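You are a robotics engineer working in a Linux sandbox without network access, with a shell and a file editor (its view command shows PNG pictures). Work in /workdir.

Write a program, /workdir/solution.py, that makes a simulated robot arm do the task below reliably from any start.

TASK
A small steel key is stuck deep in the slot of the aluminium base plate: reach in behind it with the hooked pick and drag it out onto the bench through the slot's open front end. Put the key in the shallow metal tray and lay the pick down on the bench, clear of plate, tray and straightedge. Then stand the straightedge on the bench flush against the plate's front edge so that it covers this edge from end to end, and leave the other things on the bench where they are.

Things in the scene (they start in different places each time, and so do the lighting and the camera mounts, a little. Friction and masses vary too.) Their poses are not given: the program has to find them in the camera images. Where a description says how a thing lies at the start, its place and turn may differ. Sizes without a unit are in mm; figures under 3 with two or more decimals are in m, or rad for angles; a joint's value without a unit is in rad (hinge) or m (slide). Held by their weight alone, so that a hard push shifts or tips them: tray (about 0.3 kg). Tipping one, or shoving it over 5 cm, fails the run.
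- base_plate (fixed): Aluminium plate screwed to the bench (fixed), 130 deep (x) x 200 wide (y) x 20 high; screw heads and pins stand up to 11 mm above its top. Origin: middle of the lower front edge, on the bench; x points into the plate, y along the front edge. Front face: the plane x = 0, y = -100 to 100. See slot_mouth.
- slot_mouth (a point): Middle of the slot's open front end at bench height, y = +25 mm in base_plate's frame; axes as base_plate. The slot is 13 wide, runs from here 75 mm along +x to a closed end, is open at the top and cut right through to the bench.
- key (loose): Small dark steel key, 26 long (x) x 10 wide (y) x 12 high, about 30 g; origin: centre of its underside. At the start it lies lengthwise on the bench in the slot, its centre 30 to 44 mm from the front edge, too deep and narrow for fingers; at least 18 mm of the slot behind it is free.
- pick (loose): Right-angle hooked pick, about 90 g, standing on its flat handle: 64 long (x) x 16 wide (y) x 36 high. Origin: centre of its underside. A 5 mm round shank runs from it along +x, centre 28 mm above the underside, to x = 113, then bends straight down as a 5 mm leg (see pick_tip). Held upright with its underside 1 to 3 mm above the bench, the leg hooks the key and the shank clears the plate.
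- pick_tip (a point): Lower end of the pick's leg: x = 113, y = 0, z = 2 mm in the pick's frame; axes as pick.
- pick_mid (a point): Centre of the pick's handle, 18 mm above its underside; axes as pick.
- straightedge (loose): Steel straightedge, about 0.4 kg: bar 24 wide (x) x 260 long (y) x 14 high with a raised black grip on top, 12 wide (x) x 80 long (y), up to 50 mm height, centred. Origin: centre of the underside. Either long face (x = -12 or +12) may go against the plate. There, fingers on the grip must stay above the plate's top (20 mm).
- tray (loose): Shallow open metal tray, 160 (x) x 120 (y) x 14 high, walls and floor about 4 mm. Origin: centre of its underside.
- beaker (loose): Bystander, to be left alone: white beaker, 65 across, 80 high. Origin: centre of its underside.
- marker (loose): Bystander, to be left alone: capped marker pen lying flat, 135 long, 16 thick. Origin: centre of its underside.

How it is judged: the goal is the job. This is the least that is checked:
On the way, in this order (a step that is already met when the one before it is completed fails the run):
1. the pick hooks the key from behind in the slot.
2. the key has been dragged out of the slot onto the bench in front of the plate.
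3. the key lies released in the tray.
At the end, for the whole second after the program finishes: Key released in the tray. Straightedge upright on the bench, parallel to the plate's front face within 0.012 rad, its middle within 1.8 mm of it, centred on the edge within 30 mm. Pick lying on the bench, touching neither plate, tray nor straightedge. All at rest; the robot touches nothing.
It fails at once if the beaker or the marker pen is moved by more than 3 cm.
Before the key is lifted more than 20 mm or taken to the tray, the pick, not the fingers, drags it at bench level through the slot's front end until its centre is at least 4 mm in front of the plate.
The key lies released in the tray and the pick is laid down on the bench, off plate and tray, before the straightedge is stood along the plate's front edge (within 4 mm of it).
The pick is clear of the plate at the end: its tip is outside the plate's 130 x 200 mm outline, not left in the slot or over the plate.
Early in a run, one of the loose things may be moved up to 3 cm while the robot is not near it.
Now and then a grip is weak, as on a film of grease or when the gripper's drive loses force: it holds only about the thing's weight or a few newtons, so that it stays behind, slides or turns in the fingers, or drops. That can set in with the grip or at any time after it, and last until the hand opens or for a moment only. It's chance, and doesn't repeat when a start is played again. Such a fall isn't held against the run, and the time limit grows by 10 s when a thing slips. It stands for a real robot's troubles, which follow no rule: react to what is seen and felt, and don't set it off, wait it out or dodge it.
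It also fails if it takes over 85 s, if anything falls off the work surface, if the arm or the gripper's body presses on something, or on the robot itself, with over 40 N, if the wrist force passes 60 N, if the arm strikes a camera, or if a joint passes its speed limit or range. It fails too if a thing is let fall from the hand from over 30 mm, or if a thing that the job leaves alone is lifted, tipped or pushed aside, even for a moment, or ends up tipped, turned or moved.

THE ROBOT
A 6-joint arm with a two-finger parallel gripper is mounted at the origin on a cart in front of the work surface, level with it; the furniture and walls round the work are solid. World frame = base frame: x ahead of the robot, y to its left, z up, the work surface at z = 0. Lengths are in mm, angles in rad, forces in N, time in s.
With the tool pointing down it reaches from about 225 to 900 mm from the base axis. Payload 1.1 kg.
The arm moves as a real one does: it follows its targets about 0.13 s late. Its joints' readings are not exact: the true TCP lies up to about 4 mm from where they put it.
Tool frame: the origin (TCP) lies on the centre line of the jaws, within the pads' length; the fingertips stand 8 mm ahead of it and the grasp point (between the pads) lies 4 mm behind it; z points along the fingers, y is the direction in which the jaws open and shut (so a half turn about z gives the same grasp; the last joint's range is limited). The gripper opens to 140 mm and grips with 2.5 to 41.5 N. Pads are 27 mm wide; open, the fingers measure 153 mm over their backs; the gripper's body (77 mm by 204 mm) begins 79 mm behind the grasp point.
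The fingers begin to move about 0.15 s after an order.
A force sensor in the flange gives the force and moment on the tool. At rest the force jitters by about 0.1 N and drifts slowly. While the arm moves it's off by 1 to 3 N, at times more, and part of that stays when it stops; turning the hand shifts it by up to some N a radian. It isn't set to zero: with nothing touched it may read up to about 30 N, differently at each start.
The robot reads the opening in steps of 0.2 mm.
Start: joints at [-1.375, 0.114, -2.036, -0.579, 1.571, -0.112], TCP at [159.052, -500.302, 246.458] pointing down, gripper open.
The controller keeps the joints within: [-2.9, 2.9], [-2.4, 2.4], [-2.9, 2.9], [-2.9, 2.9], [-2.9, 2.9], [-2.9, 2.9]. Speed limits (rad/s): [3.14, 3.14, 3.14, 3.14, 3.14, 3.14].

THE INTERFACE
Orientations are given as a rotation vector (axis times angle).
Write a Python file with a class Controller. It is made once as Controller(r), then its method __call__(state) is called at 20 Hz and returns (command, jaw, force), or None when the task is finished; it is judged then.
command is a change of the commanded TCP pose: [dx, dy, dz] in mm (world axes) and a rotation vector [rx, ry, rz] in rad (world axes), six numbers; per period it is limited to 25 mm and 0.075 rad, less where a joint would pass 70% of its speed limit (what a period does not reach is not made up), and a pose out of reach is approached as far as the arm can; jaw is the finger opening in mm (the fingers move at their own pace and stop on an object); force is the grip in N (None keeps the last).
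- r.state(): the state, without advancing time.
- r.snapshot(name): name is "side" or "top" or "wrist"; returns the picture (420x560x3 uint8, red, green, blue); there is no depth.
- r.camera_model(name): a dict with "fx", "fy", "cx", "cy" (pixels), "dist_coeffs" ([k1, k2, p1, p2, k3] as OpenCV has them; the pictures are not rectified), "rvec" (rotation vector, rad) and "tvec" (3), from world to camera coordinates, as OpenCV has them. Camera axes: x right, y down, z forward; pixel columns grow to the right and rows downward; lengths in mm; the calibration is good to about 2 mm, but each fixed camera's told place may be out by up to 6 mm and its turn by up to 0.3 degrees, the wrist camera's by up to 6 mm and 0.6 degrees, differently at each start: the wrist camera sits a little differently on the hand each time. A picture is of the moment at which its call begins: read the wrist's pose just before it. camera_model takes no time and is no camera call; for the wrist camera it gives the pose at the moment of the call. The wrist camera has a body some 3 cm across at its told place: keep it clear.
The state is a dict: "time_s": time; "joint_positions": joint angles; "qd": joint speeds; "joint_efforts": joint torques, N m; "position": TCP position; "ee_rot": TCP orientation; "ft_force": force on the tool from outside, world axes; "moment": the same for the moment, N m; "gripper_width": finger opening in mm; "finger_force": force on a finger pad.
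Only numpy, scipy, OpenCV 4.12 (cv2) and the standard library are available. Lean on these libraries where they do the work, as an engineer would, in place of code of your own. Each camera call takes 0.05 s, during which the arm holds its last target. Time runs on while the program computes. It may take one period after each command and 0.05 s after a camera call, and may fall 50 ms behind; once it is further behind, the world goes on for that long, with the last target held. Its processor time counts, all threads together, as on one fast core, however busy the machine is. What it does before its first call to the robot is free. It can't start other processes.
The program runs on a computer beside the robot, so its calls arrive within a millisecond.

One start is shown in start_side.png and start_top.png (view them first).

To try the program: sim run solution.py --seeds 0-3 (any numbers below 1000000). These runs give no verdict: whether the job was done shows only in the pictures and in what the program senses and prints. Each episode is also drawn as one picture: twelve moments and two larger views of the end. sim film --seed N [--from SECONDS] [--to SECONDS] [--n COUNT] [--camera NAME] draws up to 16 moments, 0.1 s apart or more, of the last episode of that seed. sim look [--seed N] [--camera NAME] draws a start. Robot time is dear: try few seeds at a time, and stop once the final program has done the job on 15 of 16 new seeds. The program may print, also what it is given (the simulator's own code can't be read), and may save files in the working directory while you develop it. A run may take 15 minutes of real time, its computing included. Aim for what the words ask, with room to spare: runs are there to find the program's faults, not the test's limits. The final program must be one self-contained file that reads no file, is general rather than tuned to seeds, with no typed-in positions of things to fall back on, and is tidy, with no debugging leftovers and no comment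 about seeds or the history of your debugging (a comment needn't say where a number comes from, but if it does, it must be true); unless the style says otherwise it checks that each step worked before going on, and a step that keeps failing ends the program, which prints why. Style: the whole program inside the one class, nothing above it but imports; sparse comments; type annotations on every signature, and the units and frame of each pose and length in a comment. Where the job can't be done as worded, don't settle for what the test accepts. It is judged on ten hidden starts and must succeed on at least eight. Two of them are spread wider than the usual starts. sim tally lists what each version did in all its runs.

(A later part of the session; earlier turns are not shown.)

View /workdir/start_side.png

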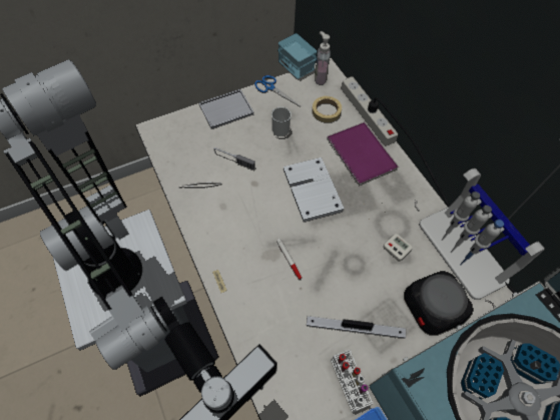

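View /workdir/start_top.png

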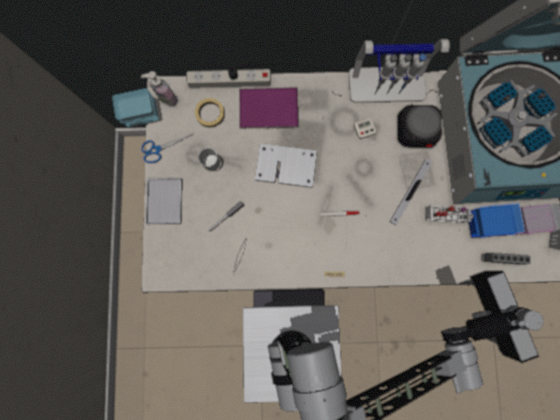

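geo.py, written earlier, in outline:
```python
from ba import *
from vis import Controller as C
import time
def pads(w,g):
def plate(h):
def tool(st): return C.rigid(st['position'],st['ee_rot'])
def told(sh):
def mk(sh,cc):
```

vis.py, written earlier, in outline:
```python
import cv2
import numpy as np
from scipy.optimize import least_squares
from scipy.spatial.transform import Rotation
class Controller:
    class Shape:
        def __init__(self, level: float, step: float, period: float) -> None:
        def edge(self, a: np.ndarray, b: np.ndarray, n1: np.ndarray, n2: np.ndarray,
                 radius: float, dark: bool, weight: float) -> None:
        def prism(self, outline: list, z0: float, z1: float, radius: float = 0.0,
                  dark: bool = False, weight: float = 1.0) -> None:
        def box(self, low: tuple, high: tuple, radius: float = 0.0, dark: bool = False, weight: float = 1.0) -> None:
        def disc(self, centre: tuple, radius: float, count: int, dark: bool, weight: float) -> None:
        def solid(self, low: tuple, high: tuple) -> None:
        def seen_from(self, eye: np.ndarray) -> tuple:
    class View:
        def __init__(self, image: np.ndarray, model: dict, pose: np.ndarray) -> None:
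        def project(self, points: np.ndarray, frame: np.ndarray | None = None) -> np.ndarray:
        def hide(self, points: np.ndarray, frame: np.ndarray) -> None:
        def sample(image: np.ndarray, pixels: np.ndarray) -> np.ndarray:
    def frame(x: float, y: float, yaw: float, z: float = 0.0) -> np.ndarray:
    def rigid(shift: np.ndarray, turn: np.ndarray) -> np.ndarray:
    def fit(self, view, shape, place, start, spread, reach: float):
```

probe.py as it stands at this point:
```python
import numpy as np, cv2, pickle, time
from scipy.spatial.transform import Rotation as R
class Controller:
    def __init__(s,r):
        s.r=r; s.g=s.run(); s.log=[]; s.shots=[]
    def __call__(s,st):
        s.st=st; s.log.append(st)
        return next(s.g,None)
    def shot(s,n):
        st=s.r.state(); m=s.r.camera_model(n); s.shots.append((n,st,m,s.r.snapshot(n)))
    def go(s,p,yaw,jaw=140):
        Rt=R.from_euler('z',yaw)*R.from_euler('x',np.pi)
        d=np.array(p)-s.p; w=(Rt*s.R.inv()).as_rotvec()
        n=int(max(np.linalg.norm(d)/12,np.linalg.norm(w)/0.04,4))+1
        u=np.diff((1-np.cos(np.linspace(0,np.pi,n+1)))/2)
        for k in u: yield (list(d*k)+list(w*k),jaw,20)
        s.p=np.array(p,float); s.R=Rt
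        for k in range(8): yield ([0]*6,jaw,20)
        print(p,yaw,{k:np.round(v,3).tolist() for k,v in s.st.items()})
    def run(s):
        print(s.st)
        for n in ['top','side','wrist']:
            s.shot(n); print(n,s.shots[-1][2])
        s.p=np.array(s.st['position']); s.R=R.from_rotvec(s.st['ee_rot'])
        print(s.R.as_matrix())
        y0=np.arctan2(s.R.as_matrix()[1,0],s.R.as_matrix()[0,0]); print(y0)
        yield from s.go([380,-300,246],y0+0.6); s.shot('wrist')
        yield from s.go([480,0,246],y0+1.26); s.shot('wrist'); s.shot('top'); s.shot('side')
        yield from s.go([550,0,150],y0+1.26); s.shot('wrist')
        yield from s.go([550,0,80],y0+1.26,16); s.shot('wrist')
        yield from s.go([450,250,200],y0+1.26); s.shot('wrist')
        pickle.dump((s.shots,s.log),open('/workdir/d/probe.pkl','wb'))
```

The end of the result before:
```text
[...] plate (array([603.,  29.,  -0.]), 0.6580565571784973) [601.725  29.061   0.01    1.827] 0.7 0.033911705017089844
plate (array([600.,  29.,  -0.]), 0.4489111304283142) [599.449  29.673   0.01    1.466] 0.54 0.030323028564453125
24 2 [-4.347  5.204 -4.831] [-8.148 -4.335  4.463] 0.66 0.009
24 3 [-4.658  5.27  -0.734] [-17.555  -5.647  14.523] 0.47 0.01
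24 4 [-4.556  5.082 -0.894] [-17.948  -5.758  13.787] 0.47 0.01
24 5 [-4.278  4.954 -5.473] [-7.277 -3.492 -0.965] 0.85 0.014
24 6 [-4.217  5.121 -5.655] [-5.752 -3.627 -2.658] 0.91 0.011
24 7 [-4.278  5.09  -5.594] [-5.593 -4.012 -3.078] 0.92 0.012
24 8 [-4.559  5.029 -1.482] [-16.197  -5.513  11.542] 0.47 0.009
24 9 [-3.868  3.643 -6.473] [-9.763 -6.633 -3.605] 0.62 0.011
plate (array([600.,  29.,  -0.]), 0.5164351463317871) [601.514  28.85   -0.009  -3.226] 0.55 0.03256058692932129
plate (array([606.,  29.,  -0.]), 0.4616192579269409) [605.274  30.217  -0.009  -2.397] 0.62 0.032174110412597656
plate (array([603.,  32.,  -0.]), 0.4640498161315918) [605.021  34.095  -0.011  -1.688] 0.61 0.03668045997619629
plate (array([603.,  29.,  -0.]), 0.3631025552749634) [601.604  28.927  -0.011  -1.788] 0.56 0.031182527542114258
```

```bash
cd /workdir; cat > geo2.py <<'E'
from geo import *
D={s:pickle.load(open(f'd/s{s}.pkl','rb'))[0] for s in (8,20,24)}
CC,PP=pickle.load(open('d/init.pkl','rb'))
CC[24]=np.array([-4.27,5.09,-5.6,-.006,-.004,-.003])
def padpts(w,g):
    hw,zt,zb,th,dy,hw2,dy2,th2,hw3=g; out=[];A=np.array; t=np.linspace(.1,.9,12)[:,None]
    for sg in (-1,1):
        y=sg*(w/2+dy); y2=sg*(w/2+dy2); yo=y+sg*th; yo2=y2+sg*th2
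        for a,b,tt in (((hw,y,zt),(-hw,y,zt),t),((-hw,y,zt),(-hw2,y2,zb),t),((hw3,yo2,zb),(hw,yo,zt),t),((-hw2,yo2,zb),(hw3,yo2,zb),t),((-hw2,y2,zb),(-hw2,yo2,zb),A([[.4],[.5],[.6]]))):
            a=A(a);b=A(b); out.append(np.c_[a+(b-a)*tt,np.tile((b-a)/np.linalg.norm(b-a)*-sg,(len(tt),1))])
    return np.vstack(out)
class PS:
    def __init__(s,w,g): s.a=padpts(w,g)
    def seen_from(s,e): return s.a[:,:3],s.a[:,3:],np.zeros(len(s.a),bool),np.ones(len(s.a))
x=np.r_[[11.7,2,-52,3,0,11.7,0,3,11.7],0,0,np.concatenate([np.r_[CC[s],PP[s],0,0] for s in D])]
h=np.array([18,113,23.]); PL=plate(h)
def view(sh,x,k,img=True):
    v=VV[id(sh)]; v.pose=mk(sh,x[11+12*k:17+12*k]); v.focal=np.array([sh[2]['fx']]*2)*(1+x[9]); v.k1=sh[2]['dist_coeffs'][0]+x[10]; return v
VV={id(sh):C.View(sh[3],sh[2],np.eye(4)) for S in D.values() for sh in S}
def pp(x,k): p=x[17+12*k:23+12*k]; return C.frame(*p[:4])@C.rigid([0,0,0],[p[4],p[5],0])
for it,W in enumerate((4,4,3,3,2,1.5,1.5)):
    ob=[]
    for k,(s,S) in enumerate(D.items()):
        for i in range(3,9):
            sh=S[i]; v=view(sh,x,k); w=sh[1]['gripper_width']
            P,T,out,o,ok,px=meas(v,PS(w,x[:9]),tool(sh[1]),W); ob.append((k,sh,None,ok,out,(px*out).sum(1)+o))
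            if 4<=i<8:
                P,T,out,o,ok,px=meas(v,PL,pp(x,k),W); ok&=(px[:,1]<240)&(P[:,2]>10); ob.append((k,sh,P,ok,out,(px*out).sum(1)+o))
    def f(x,sp=False):
        r=[]
        for k,sh,P,ok,out,t in ob:
            v=view(sh,x,k)
            px=v.project(padpts(sh[1]['gripper_width'],x[:9])[:,:3],tool(sh[1])) if P is None else v.project(P,pp(x,k))
            r.append(((px*out).sum(1)-t)[ok])
        if sp: return r
        return np.r_[np.concatenate(r),(x[5]-x[8])*5,x[9]*30,x[10]*30]
    r=least_squares(f,x,loss='soft_l1',f_scale=.3,x_scale='jac',max_nfev=15); x=r.x
    print(it,np.abs(r.fun).mean(),x[:11])
y=x[11:].reshape(3,12).copy(); y[:,[3,4,5,10,11]]*=1000; print(y)
print([round(np.abs(a).mean(),2) for a in f(x,True)])
ims=[]
for k,(s,S) in enumerate(D.items()):
    sh=S[4 if k else 5]; v=view(sh,x,k); im=cv2.resize(np.clip(255*(sh[3][...,::-1]/170)**.6,0,255).astype(np.uint8),None,fx=3,fy=3,interpolation=cv2.INTER_CUBIC)
    for p in v.project(padpts(sh[1]['gripper_width'],x[:9])[:,:3],tool(sh[1])): cv2.circle(im,tuple(np.rint(p*3+1).astype(int)),1,(0,0,255),-1)
    ims.append(im[650:1200])
cv2.imwrite('m.png',np.vstack(ims)); pickle.dump(x,open('d/geo.pkl','wb'))
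E
python3 geo2.py
```

View /workdir/m.png

```text
0 0.5402218559123859 [ 11.883  40.953 -12.902   3.198  -0.12   12.206  -0.014   2.84   12.121   0.002   0.004]
1 0.48429683812931285 [11.868 45.383 -8.406  3.224 -0.127 12.235 -0.016  2.847 12.092  0.001  0.003]
2 0.40382801017215264 [ 11.856  29.841 -23.796   3.22   -0.131  12.288  -0.02    2.838  12.041  -0.002   0.002]
3 0.3995649928890876 [ 11.862  33.462 -20.246   3.211  -0.14   12.297  -0.008   2.824  12.049  -0.001   0.001]
4 0.3898217140446602 [11.862 90.855 37.122  3.225 -0.133 12.261 -0.014  2.818 12.066 -0.001  0.001]
5 0.3597464833608943 [11.843 70.644 17.043  3.254 -0.163 12.303 -0.016  2.822 12.035 -0.003  0.002]
6 0.350378152465711 [11.853 51.745 -1.782  3.258 -0.178 12.294 -0.034  2.829 12.031 -0.004  0.002]
[[  0.52    3.328  48.553   2.819   5.158  -7.403 600.056 121.531   0.115 -48.696   8.193  -2.535]
 [ -1.626   0.276  49.364  -5.896   9.182  -1.31  600.561  29.748   0.011 -48.283  -1.319  -5.881]
 [ -5.181   5.028  45.664  -7.004   1.325   0.312 602.64   31.45    0.005 -49.178  -9.358 -12.264]]
[np.float64(0.25), np.float64(0.24), np.float64(0.44), np.float64(0.34), np.float64(0.38), np.float64(0.36), np.float64(0.42), np.float64(0.35), np.float64(0.39), np.float64(0.27), np.float64(0.26), np.float64(0.28), np.float64(0.46), np.float64(0.35), np.float64(0.42), np.float64(0.36), np.float64(0.3), np.float64(0.34), np.float64(0.57), np.float64(0.26), np.float64(0.26), np.float64(0.26), np.float64(0.51), np.float64(0.32), np.float64(0.35), np.float64(0.33), np.float64(0.42), np.float64(0.28), np.float64(0.45), np.float64(0.26)]
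```

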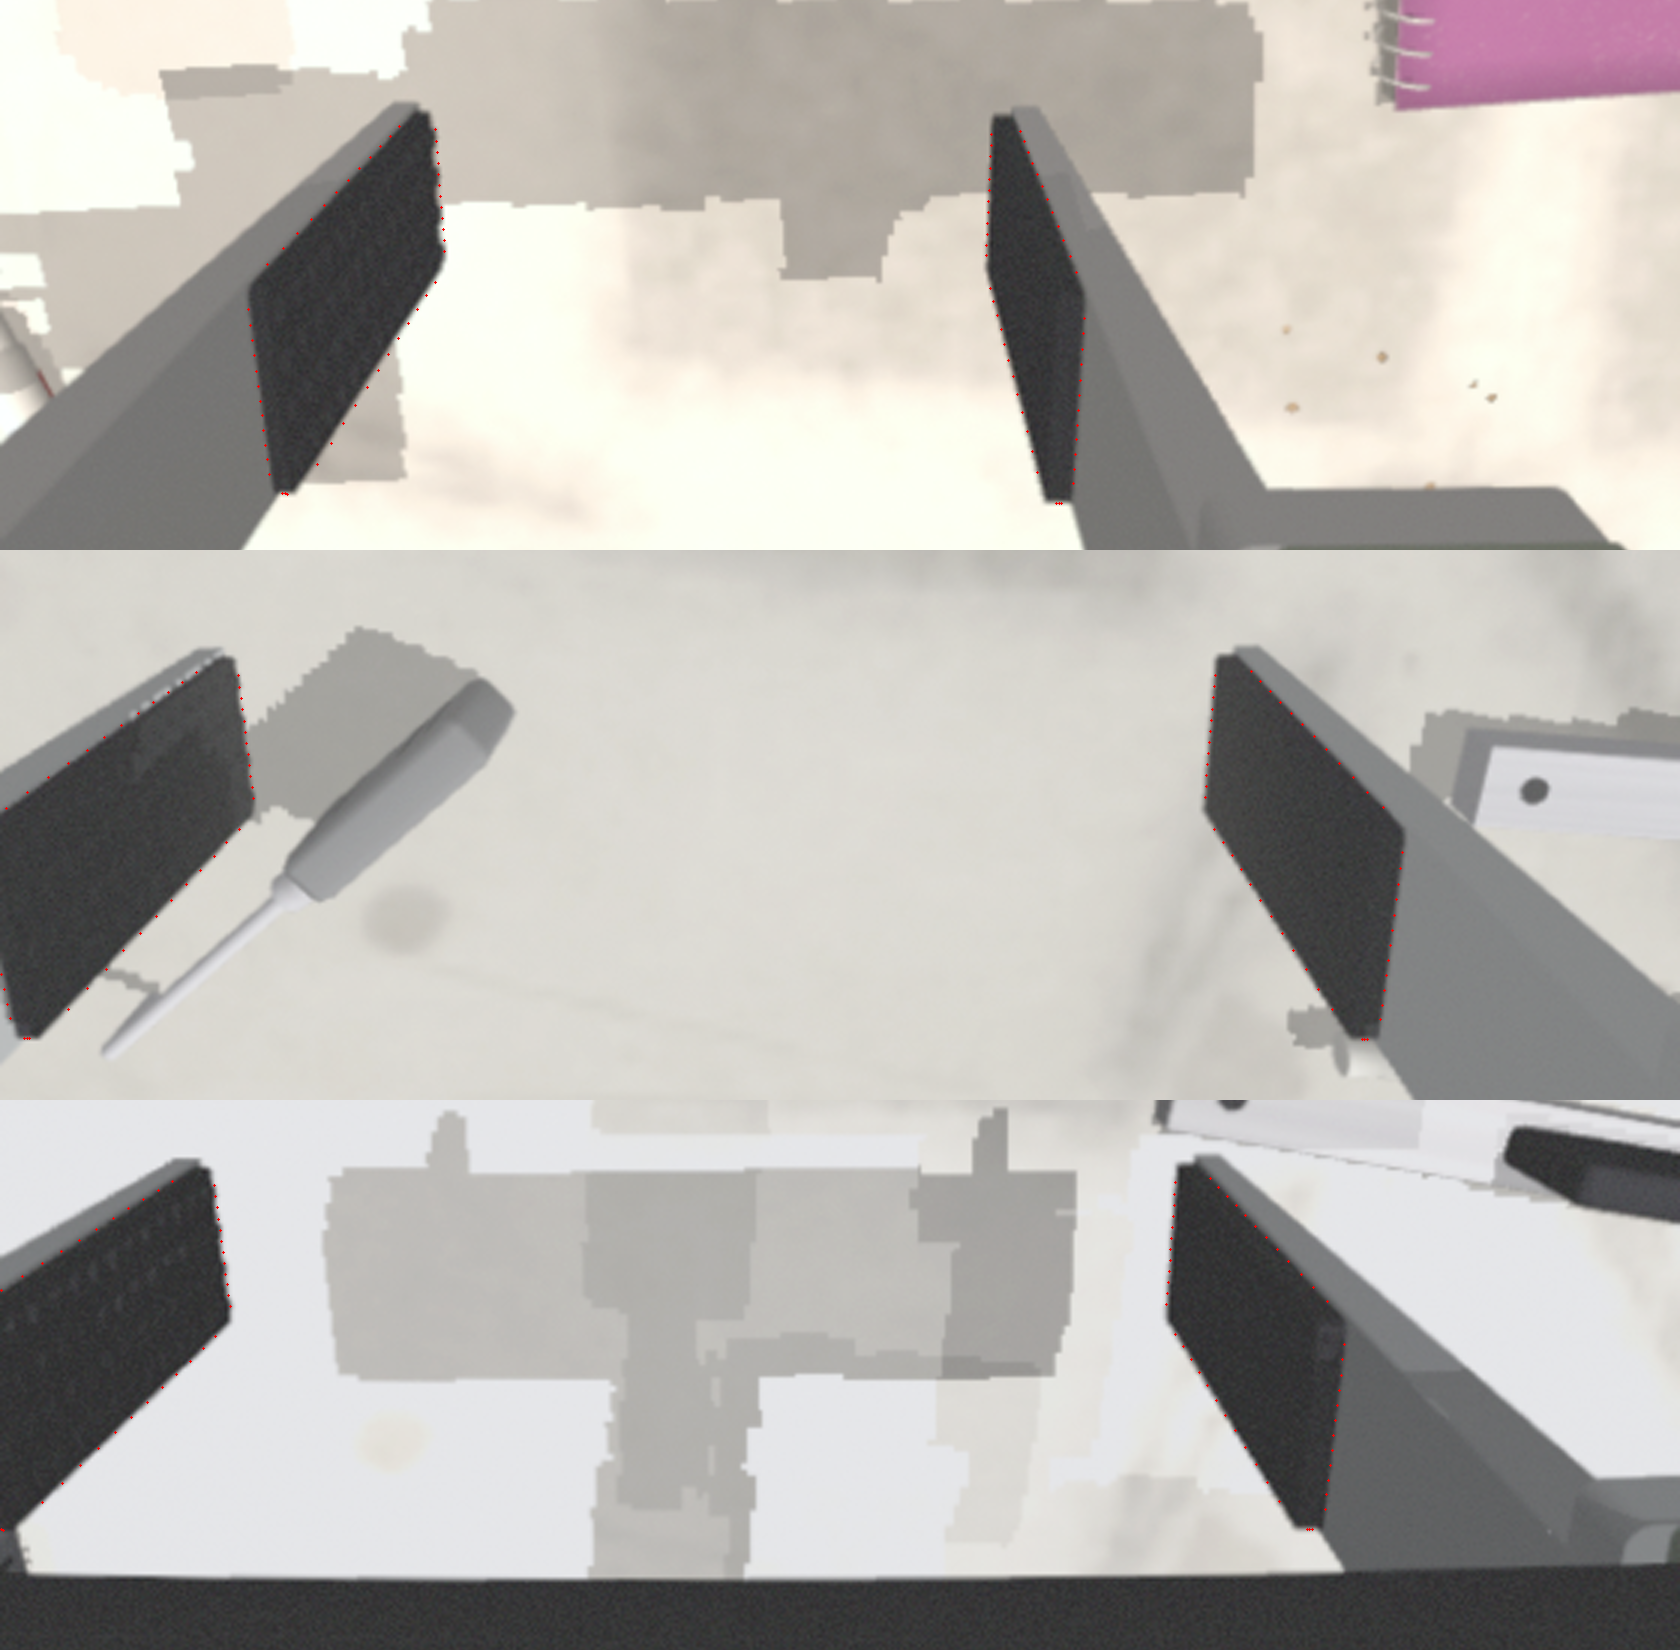

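```bash
cd /workdir; cat > shp.py <<'E'
import numpy as np
from vis import Controller as C
def shapes():
    S=C.Shape
    plate = S(20, 10, 2 * np.pi)
    plate.prism([(0, -100), (130, -100), (130, 100), (0, 100), (0, 31.5), (75, 31.5), (75, 18.5), (0, 18.5)], 0, 20)
    for low, high in (((0, -100), (130, 18.5)), ((0, 31.5), (130, 100)), ((75, 0), (130, 50))):
        plate.solid((*low, 0), (*high, 20))
    for screw in ((18, -85, 23), (18, 85, 23), (113, -85, 23), (113, 85, 23)):
        plate.disc(screw, 6.5, 8, True, 1.0)
        plate.disc(screw, 3.0, 6, True, 1.0)
    pick = S(30, 5, 2 * np.pi)
    pick.box((-32, -8, 0), (32, 8, 36), 3.5, True)
    pick.box((30, -5, 23), (40, 5, 33), 0.01, False, 0.5)
    pick.box((38, -2.5, 25.5), (115.5, 2.5, 30.5), 2.49, False, 0.7)
    pick.box((110.5, -2.5, 2), (115.5, 2.5, 28), 2.49, False, 0.7)
    bar = S(25, 10, np.pi)
    bar.box((-12, -130, 0), (12, 130, 14))
    bar.box((-6, -40, 11), (6, 40, 50), 3, True, 2)
    for y in (-115, 115):
        bar.disc((0, y, 14.3), 4, 8, True, 1.5)
    tray = S(14, 10, np.pi)
    tray.prism([(-80, -60), (80, -60), (80, 60), (-80, 60)], 0, 14)
    tray.prism([(-76, -56), (-76, 56), (76, 56), (76, -56)], 4, 14)
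    for low, high in (((-80, -60), (-76, 60)), ((76, -60), (80, 60)), ((-80, -60), (80, -56)), ((-80, 56), (80, 60))):
        tray.solid((*low, 0), (*high, 14))
    tray.solid((-80, -60, 0), (80, 60, 4))
    key = S(10, 2.5, np.pi)
    key.box((-13, -5, 0), (13, 5, 12), 1, True)
    beaker = S(60, 10, 0)
    beaker.prism([(32.5 * np.cos(a), 32.5 * np.sin(a)) for a in np.arange(20) * np.pi / 10], 0, 80)
    marker = S(8, 6, 2 * np.pi)
    marker.box((-67.5, -7, 1), (22, 7, 15), 6.99, False, 0.7)
    marker.box((20, -8, 0), (67.5, 8, 16), 2, True)
    return dict(plate=plate,pick=pick,bar=bar,tray=tray,key=key,beaker=beaker,marker=marker)
E
cat > t_top.py <<'E'
from geo import *
from shp import shapes
import sys
SH=shapes()
S=pickle.load(open('d/probe.pkl','rb'))[0]; sh=S[0]
ims=[]
for s in range(48):
    im=cv2.imread(f'looks/top_{s}.png'); v=C.View(im[...,::-1],sh[2],told(sh))
    o=cv2.resize(im,None,fx=1.5,fy=1.5); line=f'{s:2d}'; t=time.time()
    for n,col in (('plate',(0,0,255)),('pick',(0,200,0)),('bar',(255,0,0)),('tray',(0,200,255)),('beaker',(255,0,255)),('marker',(255,255,0))):
        P=SH[n]; rad=np.linalg.norm(P.rows[:,:2],axis=1).max()
        yaws=np.arange(0,max(P.period,.01),.06)
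        if n=='plate': yaws=np.arange(-.9,.9,.04)
        cs=[]
        for y in (-300,10,320):
            cs+=c.search(v,P,[510,y+20],[250,165],4,yaws,3)
        cs.sort(key=lambda a:-a[1]); cs=cs[:6]; out=[]
        for p,q0 in cs:
            x,q=c.fit(v,P,lambda x:C.frame(*x),p,[4,4,.04],3); out.append((q*q0,x,q,q0))
        out.sort(key=lambda a:-a[0]); b=out[0]; oth=[a for a in out if np.linalg.norm(a[1][:2]-b[1][:2])>45] or [(0,0,0,0)]
        line+=f' | {n} {b[2]:.2f} {b[3]:.2f} / {oth[0][2]:.2f} {oth[0][3]:.2f}'
        pts=P.seen_from(np.linalg.solve(C.frame(*b[1]),v.pose)[:3,3])[0]
        for p in v.project(pts,C.frame(*b[1])): o[int(p[1]*1.5+.75),int(p[0]*1.5+.75)]=col;o[int(p[1]*1.5+.75),int(p[0]*1.5+.75)+1]=col
    print(line,round(time.time()-t,1),flush=True); o=o[140:440,190:700].copy(); cv2.putText(o,str(s),(5,20),0,.7,(0,0,0),2); ims.append(o)
for k in (0,1): cv2.imwrite(f'm{k}.png',np.vstack([np.hstack(ims[i:i+4]) for i in range(24*k,24*k+24,4)]))
E
OMP_NUM_THREADS=1 python3 t_top.py
```

View /workdir/m0.png

```text
 0 | plate 0.78 0.66 / 0.36 0.28 | pick 0.58 0.65 / 0.60 0.60 | bar 0.62 0.73 / 0.39 0.35 | tray 0.67 0.72 / 0.36 0.51 | beaker 0.66 0.71 / 0.53 0.67 | marker 0.73 0.74 / 0.52 0.86 0.9
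 1 | plate 0.73 0.63 / 0.36 0.28 | pick 0.63 0.68 / 0.56 0.72 | bar 0.71 0.76 / 0.36 0.42 | tray 0.66 0.68 / 0.36 0.40 | beaker 0.69 0.77 / 0.54 0.55 | marker 0.69 0.84 / 0.61 0.78 0.8
 2 | plate 0.65 0.55 / 0.34 0.29 | pick 0.50 0.81 / 0.53 0.72 | bar 0.60 0.66 / 0.32 0.45 | tray 0.60 0.75 / 0.40 0.52 | beaker 0.57 0.68 / 0.56 0.58 | marker 0.77 0.77 / 0.63 0.90 0.8
 3 | plate 0.70 0.65 / 0.35 0.29 | pick 0.77 0.68 / 0.59 0.61 | bar 0.73 0.60 / 0.38 0.34 | tray 0.65 0.66 / 0.43 0.51 | beaker 0.48 0.79 / 0.48 0.64 | marker 0.62 0.78 / 0.61 0.74 0.8
 4 | plate 0.72 0.63 / 0.40 0.25 | pick 0.72 0.70 / 0.61 0.59 | bar 0.73 0.75 / 0.43 0.39 | tray 0.69 0.74 / 0.48 0.43 | beaker 0.62 0.84 / 0.48 0.68 | marker 0.72 0.71 / 0.61 0.83 0.8
 5 | plate 0.61 0.52 / 0.37 0.29 | pick 0.75 0.67 / 0.56 0.68 | bar 0.62 0.55 / 0.41 0.32 | tray 0.63 0.62 / 0.40 0.47 | beaker 0.52 0.80 / 0.42 0.67 | marker 0.64 0.70 / 0.58 0.76 0.8
 6 | plate 0.55 0.47 / 0.30 0.30 | pick 0.69 0.62 / 0.55 0.61 | bar 0.65 0.59 / 0.33 0.32 | tray 0.66 0.70 / 0.31 0.44 | beaker 0.54 0.82 / 0.47 0.65 | marker 0.64 0.73 / 0.53 0.77 0.8
 7 | plate 0.75 0.69 / 0.44 0.25 | pick 0.75 0.76 / 0.58 0.56 | bar 0.75 0.67 / 0.37 0.41 | tray 0.66 0.69 / 0.41 0.46 | beaker 0.74 0.83 / 0.46 0.62 | marker 0.61 0.90 / 0.68 0.73 0.8
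 8 | plate 0.64 0.57 / 0.35 0.30 | pick 0.73 0.75 / 0.55 0.68 | bar 0.66 0.63 / 0.31 0.35 | tray 0.68 0.77 / 0.46 0.60 | beaker 0.55 0.87 / 0.41 0.67 | marker 0.70 0.72 / 0.58 0.75 0.9
 9 | plate 0.62 0.55 / 0.35 0.30 | pick 0.61 0.72 / 0.55 0.63 | bar 0.65 0.69 / 0.43 0.44 | tray 0.63 0.71 / 0.46 0.58 | beaker 0.53 0.67 / 0.44 0.69 | marker 0.71 0.83 / 0.60 0.77 0.9
10 | plate 0.67 0.63 / 0.31 0.29 | pick 0.76 0.70 / 0.57 0.56 | bar 0.64 0.59 / 0.35 0.36 | tray 0.61 0.61 / 0.45 0.45 | beaker 0.54 0.69 / 0.43 0.66 | marker 0.66 0.72 / 0.66 0.68 1.0
11 | plate 0.70 0.65 / 0.34 0.33 | pick 0.78 0.65 / 0.49 0.68 | bar 0.75 0.65 / 0.39 0.44 | tray 0.57 0.83 / 0.38 0.45 | beaker 0.65 0.71 / 0.55 0.70 | marker 0.80 0.82 / 0.70 0.91 1.1
12 | plate 0.60 0.49 / 0.32 0.28 | pick 0.76 0.73 / 0.56 0.68 | bar 0.65 0.60 / 0.31 0.33 | tray 0.63 0.60 / 0.48 0.48 | beaker 0.49 0.78 / 0.44 0.68 | marker 0.71 0.72 / 0.60 0.83 1.1
13 | plate 0.75 0.75 / 0.31 0.28 | pick 0.80 0.76 / 0.53 0.71 | bar 0.70 0.68 / 0.35 0.38 | tray 0.61 0.70 / 0.38 0.49 | beaker 0.57 0.85 / 0.50 0.67 | marker 0.70 0.73 / 0.62 0.73 1.1
14 | plate 0.74 0.64 / 0.33 0.28 | pick 0.72 0.74 / 0.60 0.69 | bar 0.67 0.65 / 0.43 0.42 | tray 0.63 0.62 / 0.34 0.43 | beaker 0.50 0.75 / 0.49 0.43 | marker 0.64 0.79 / 0.65 0.76 1.1
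15 | plate 0.62 0.57 / 0.40 0.24 | pick 0.69 0.72 / 0.66 0.66 | bar 0.62 0.66 / 0.31 0.35 | tray 0.67 0.63 / 0.40 0.41 | beaker 0.62 0.78 / 0.49 0.61 | marker 0.69 0.74 / 0.62 0.81 1.1
16 | plate 0.63 0.55 / 0.34 0.27 | pick 0.69 0.73 / 0.53 0.68 | bar 0.64 0.58 / 0.39 0.43 | tray 0.68 0.69 / 0.38 0.41 | beaker 0.46 0.73 / 0.49 0.53 | marker 0.72 0.76 / 0.66 0.79 1.0
17 | plate 0.74 0.78 / 0.37 0.25 | pick 0.74 0.74 / 0.63 0.60 | bar 0.65 0.65 / 0.30 0.46 | tray 0.66 0.69 / 0.43 0.45 | beaker 0.69 0.80 / 0.48 0.67 | marker 0.63 0.81 / 0.58 0.75 1.0
18 | plate 0.60 0.51 / 0.37 0.29 | pick 0.76 0.73 / 0.46 0.66 | bar 0.65 0.64 / 0.43 0.40 | tray 0.64 0.70 / 0.34 0.46 | beaker 0.49 0.82 / 0.44 0.51 | marker 0.69 0.71 / 0.62 0.70 1.1
19 | plate 0.57 0.53 / 0.36 0.30 | pick 0.74 0.71 / 0.52 0.66 | bar 0.59 0.56 / 0.34 0.35 | tray 0.61 0.61 / 0.43 0.50 | beaker 0.48 0.77 / 0.47 0.67 | marker 0.66 0.73 / 0.57 0.79 1.0
20 | plate 0.73 0.73 / 0.32 0.23 | pick 0.57 0.71 / 0.60 0.66 | bar 0.62 0.56 / 0.43 0.44 | tray 0.59 0.60 / 0.44 0.59 | beaker 0.70 0.57 / 0.43 0.64 | marker 0.84 0.92 / 0.66 0.84 1.0
21 | plate 0.63 0.52 / 0.35 0.27 | pick 0.48 0.73 / 0.57 0.61 | bar 0.62 0.66 / 0.39 0.44 | tray 0.62 0.68 / 0.49 0.53 | beaker 0.53 0.70 / 0.47 0.67 | marker 0.61 0.80 / 0.56 0.77 1.0
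22 | plate 0.62 0.56 / 0.27 0.35 | pick 0.71 0.79 / 0.56 0.66 | bar 0.61 0.61 / 0.35 0.39 | tray 0.66 0.69 / 0.45 0.45 | beaker 0.49 0.81 / 0.49 0.72 | marker 0.71 0.83 / 0.52 0.79 1.0
23 | plate 0.69 0.66 / 0.38 0.33 | pick 0.61 0.75 / 0.52 0.84 | bar 0.65 0.63 / 0.45 0.57 | tray 0.60 0.75 / 0.49 0.53 | beaker 0.57 0.67 / 0.56 0.61 | marker 0.78 0.89 / 0.66 0.80 1.0
24 | plate 0.64 0.59 / 0.41 0.25 | pick 0.77 0.66 / 0.54 0.62 | bar 0.60 0.53 / 0.37 0.38 | tray 0.70 0.68 / 0.36 0.58 | beaker 0.57 0.82 / 0.40 0.62 | marker 0.53 0.82 / 0.53 0.81 1.0
25 | plate 0.61 0.59 / 0.28 0.28 | pick 0.74 0.59 / 0.59 0.71 | bar 0.65 0.59 / 0.56 0.43 | tray 0.62 0.75 / 0.52 0.66 | beaker 0.58 0.66 / 0.49 0.52 | marker 0.69 0.88 / 0.74 0.80 1.0
26 | plate 0.66 0.61 / 0.32 0.27 | pick 0.73 0.74 / 0.61 0.68 | bar 0.69 0.61 / 0.39 0.34 | tray 0.65 0.61 / 0.39 0.42 | beaker 0.49 0.82 / 0.43 0.67 | marker 0.64 0.86 / 0.63 0.79 1.0
27 | plate 0.62 0.54 / 0.34 0.30 | pick 0.73 0.69 / 0.63 0.64 | bar 0.60 0.56 / 0.30 0.34 | tray 0.66 0.67 / 0.45 0.48 | beaker 0.58 0.79 / 0.49 0.67 | marker 0.67 0.76 / 0.52 0.72 1.0
28 | plate 0.76 0.71 / 0.34 0.29 | pick 0.59 0.63 / 0.56 0.63 | bar 0.71 0.67 / 0.37 0.41 | tray 0.68 0.69 / 0.49 0.59 | beaker 0.62 0.76 / 0.53 0.52 | marker 0.70 0.75 / 0.70 0.74 1.0
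29 | plate 0.68 0.63 / 0.35 0.28 | pick 0.71 0.74 / 0.52 0.62 | bar 0.64 0.60 / 0.30 0.37 | tray 0.64 0.60 / 0.43 0.56 | beaker 0.51 0.77 / 0.51 0.70 | marker 0.72 0.81 / 0.69 0.74 1.0
30 | plate 0.64 0.60 / 0.37 0.28 | pick 0.58 0.66 / 0.44 0.68 | bar 0.68 0.57 / 0.37 0.35 | tray 0.52 0.69 / 0.55 0.61 | beaker 0.57 0.61 / 0.46 0.68 | marker 0.64 0.74 / 0.60 0.70 1.0
31 | plate 0.69 0.63 / 0.36 0.30 | pick 0.64 0.75 / 0.53 0.70 | bar 0.69 0.66 / 0.34 0.38 | tray 0.70 0.65 / 0.43 0.47 | beaker 0.51 0.71 / 0.44 0.66 | marker 0.74 0.80 / 0.67 0.78 1.0
32 | plate 0.59 0.49 / 0.40 0.26 | pick 0.77 0.73 / 0.57 0.70 | bar 0.64 0.60 / 0.31 0.30 | tray 0.68 0.66 / 0.35 0.43 | beaker 0.56 0.78 / 0.40 0.64 | marker 0.65 0.81 / 0.68 0.73 1.0
33 | plate 0.66 0.58 / 0.27 0.39 | pick 0.66 0.67 / 0.50 0.69 | bar 0.60 0.69 / 0.40 0.43 | tray 0.63 0.75 / 0.39 0.49 | beaker 0.66 0.71 / 0.49 0.70 | marker 0.65 0.81 / 0.68 0.72 1.0
34 | plate 0.76 0.70 / 0.40 0.25 | pick 0.76 0.69 / 0.54 0.61 | bar 0.67 0.60 / 0.28 0.42 | tray 0.69 0.69 / 0.43 0.46 | beaker 0.60 0.79 / 0.45 0.65 | marker 0.58 0.72 / 0.56 0.71 1.0
35 | plate 0.69 0.62 / 0.31 0.24 | pick 0.57 0.67 / 0.59 0.59 | bar 0.74 0.68 / 0.36 0.36 | tray 0.64 0.64 / 0.44 0.45 | beaker 0.51 0.72 / 0.43 0.67 | marker 0.74 0.76 / 0.70 0.76 1.0
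36 | plate 0.64 0.60 / 0.26 0.30 | pick 0.65 0.72 / 0.53 0.64 | bar 0.70 0.63 / 0.34 0.42 | tray 0.66 0.68 / 0.43 0.47 | beaker 0.50 0.77 / 0.48 0.59 | marker 0.64 0.79 / 0.49 0.74 1.1
37 | plate 0.68 0.58 / 0.38 0.27 | pick 0.80 0.75 / 0.56 0.59 | bar 0.70 0.64 / 0.40 0.43 | tray 0.66 0.75 / 0.40 0.42 | beaker 0.54 0.76 / 0.49 0.66 | marker 0.67 0.80 / 0.58 0.75 1.1
38 | plate 0.70 0.61 / 0.39 0.26 | pick 0.66 0.72 / 0.66 0.72 | bar 0.62 0.62 / 0.40 0.37 | tray 0.68 0.75 / 0.34 0.45 | beaker 0.60 0.80 / 0.48 0.67 | marker 0.76 0.82 / 0.71 0.73 1.0
39 | plate 0.66 0.63 / 0.35 0.25 | pick 0.68 0.69 / 0.55 0.58 | bar 0.64 0.66 / 0.37 0.39 | tray 0.60 0.62 / 0.38 0.50 | beaker 0.51 0.75 / 0.50 0.59 | marker 0.65 0.81 / 0.63 0.70 1.1
40 | plate 0.76 0.67 / 0.39 0.24 | pick 0.69 0.73 / 0.55 0.72 | bar 0.61 0.73 / 0.30 0.41 | tray 0.66 0.68 / 0.40 0.46 | beaker 0.54 0.82 / 0.48 0.68 | marker 0.74 0.80 / 0.66 0.83 1.0
41 | plate 0.71 0.67 / 0.27 0.33 | pick 0.72 0.77 / 0.54 0.63 | bar 0.71 0.63 / 0.37 0.37 | tray 0.68 0.62 / 0.42 0.53 | beaker 0.55 0.74 / 0.50 0.66 | marker 0.73 0.68 / 0.52 0.79 1.0
42 | plate 0.62 0.57 / 0.26 0.33 | pick 0.73 0.66 / 0.58 0.69 | bar 0.64 0.57 / 0.32 0.36 | tray 0.69 0.69 / 0.42 0.49 | beaker 0.51 0.78 / 0.49 0.66 | marker 0.56 0.84 / 0.62 0.76 1.1
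43 | plate 0.72 0.70 / 0.34 0.31 | pick 0.74 0.65 / 0.61 0.59 | bar 0.71 0.61 / 0.28 0.39 | tray 0.66 0.73 / 0.40 0.41 | beaker 0.60 0.81 / 0.44 0.54 | marker 0.66 0.78 / 0.69 0.71 1.0
44 | plate 0.72 0.66 / 0.38 0.28 | pick 0.76 0.56 / 0.49 0.66 | bar 0.63 0.55 / 0.37 0.37 | tray 0.64 0.71 / 0.44 0.51 | beaker 0.59 0.67 / 0.47 0.70 | marker 0.67 0.84 / 0.66 0.74 1.0
45 | plate 0.60 0.55 / 0.38 0.28 | pick 0.81 0.69 / 0.63 0.74 | bar 0.69 0.63 / 0.37 0.43 | tray 0.55 0.77 / 0.46 0.64 | beaker 0.60 0.82 / 0.48 0.65 | marker 0.82 0.84 / 0.74 0.91 1.0
46 | plate 0.74 0.71 / 0.43 0.27 | pick 0.68 0.67 / 0.57 0.74 | bar 0.63 0.63 / 0.32 0.39 | tray 0.67 0.68 / 0.46 0.56 | beaker 0.55 0.76 / 0.48 0.69 | marker 0.71 0.82 / 0.67 0.75 1.0
47 | plate 0.79 0.68 / 0.42 0.25 | pick 0.73 0.67 / 0.62 0.62 | bar 0.64 0.61 / 0.32 0.34 | tray 0.66 0.65 / 0.36 0.44 | beaker 0.57 0.80 / 0.54 0.44 | marker 0.75 0.75 / 0.59 0.79 1.0
```

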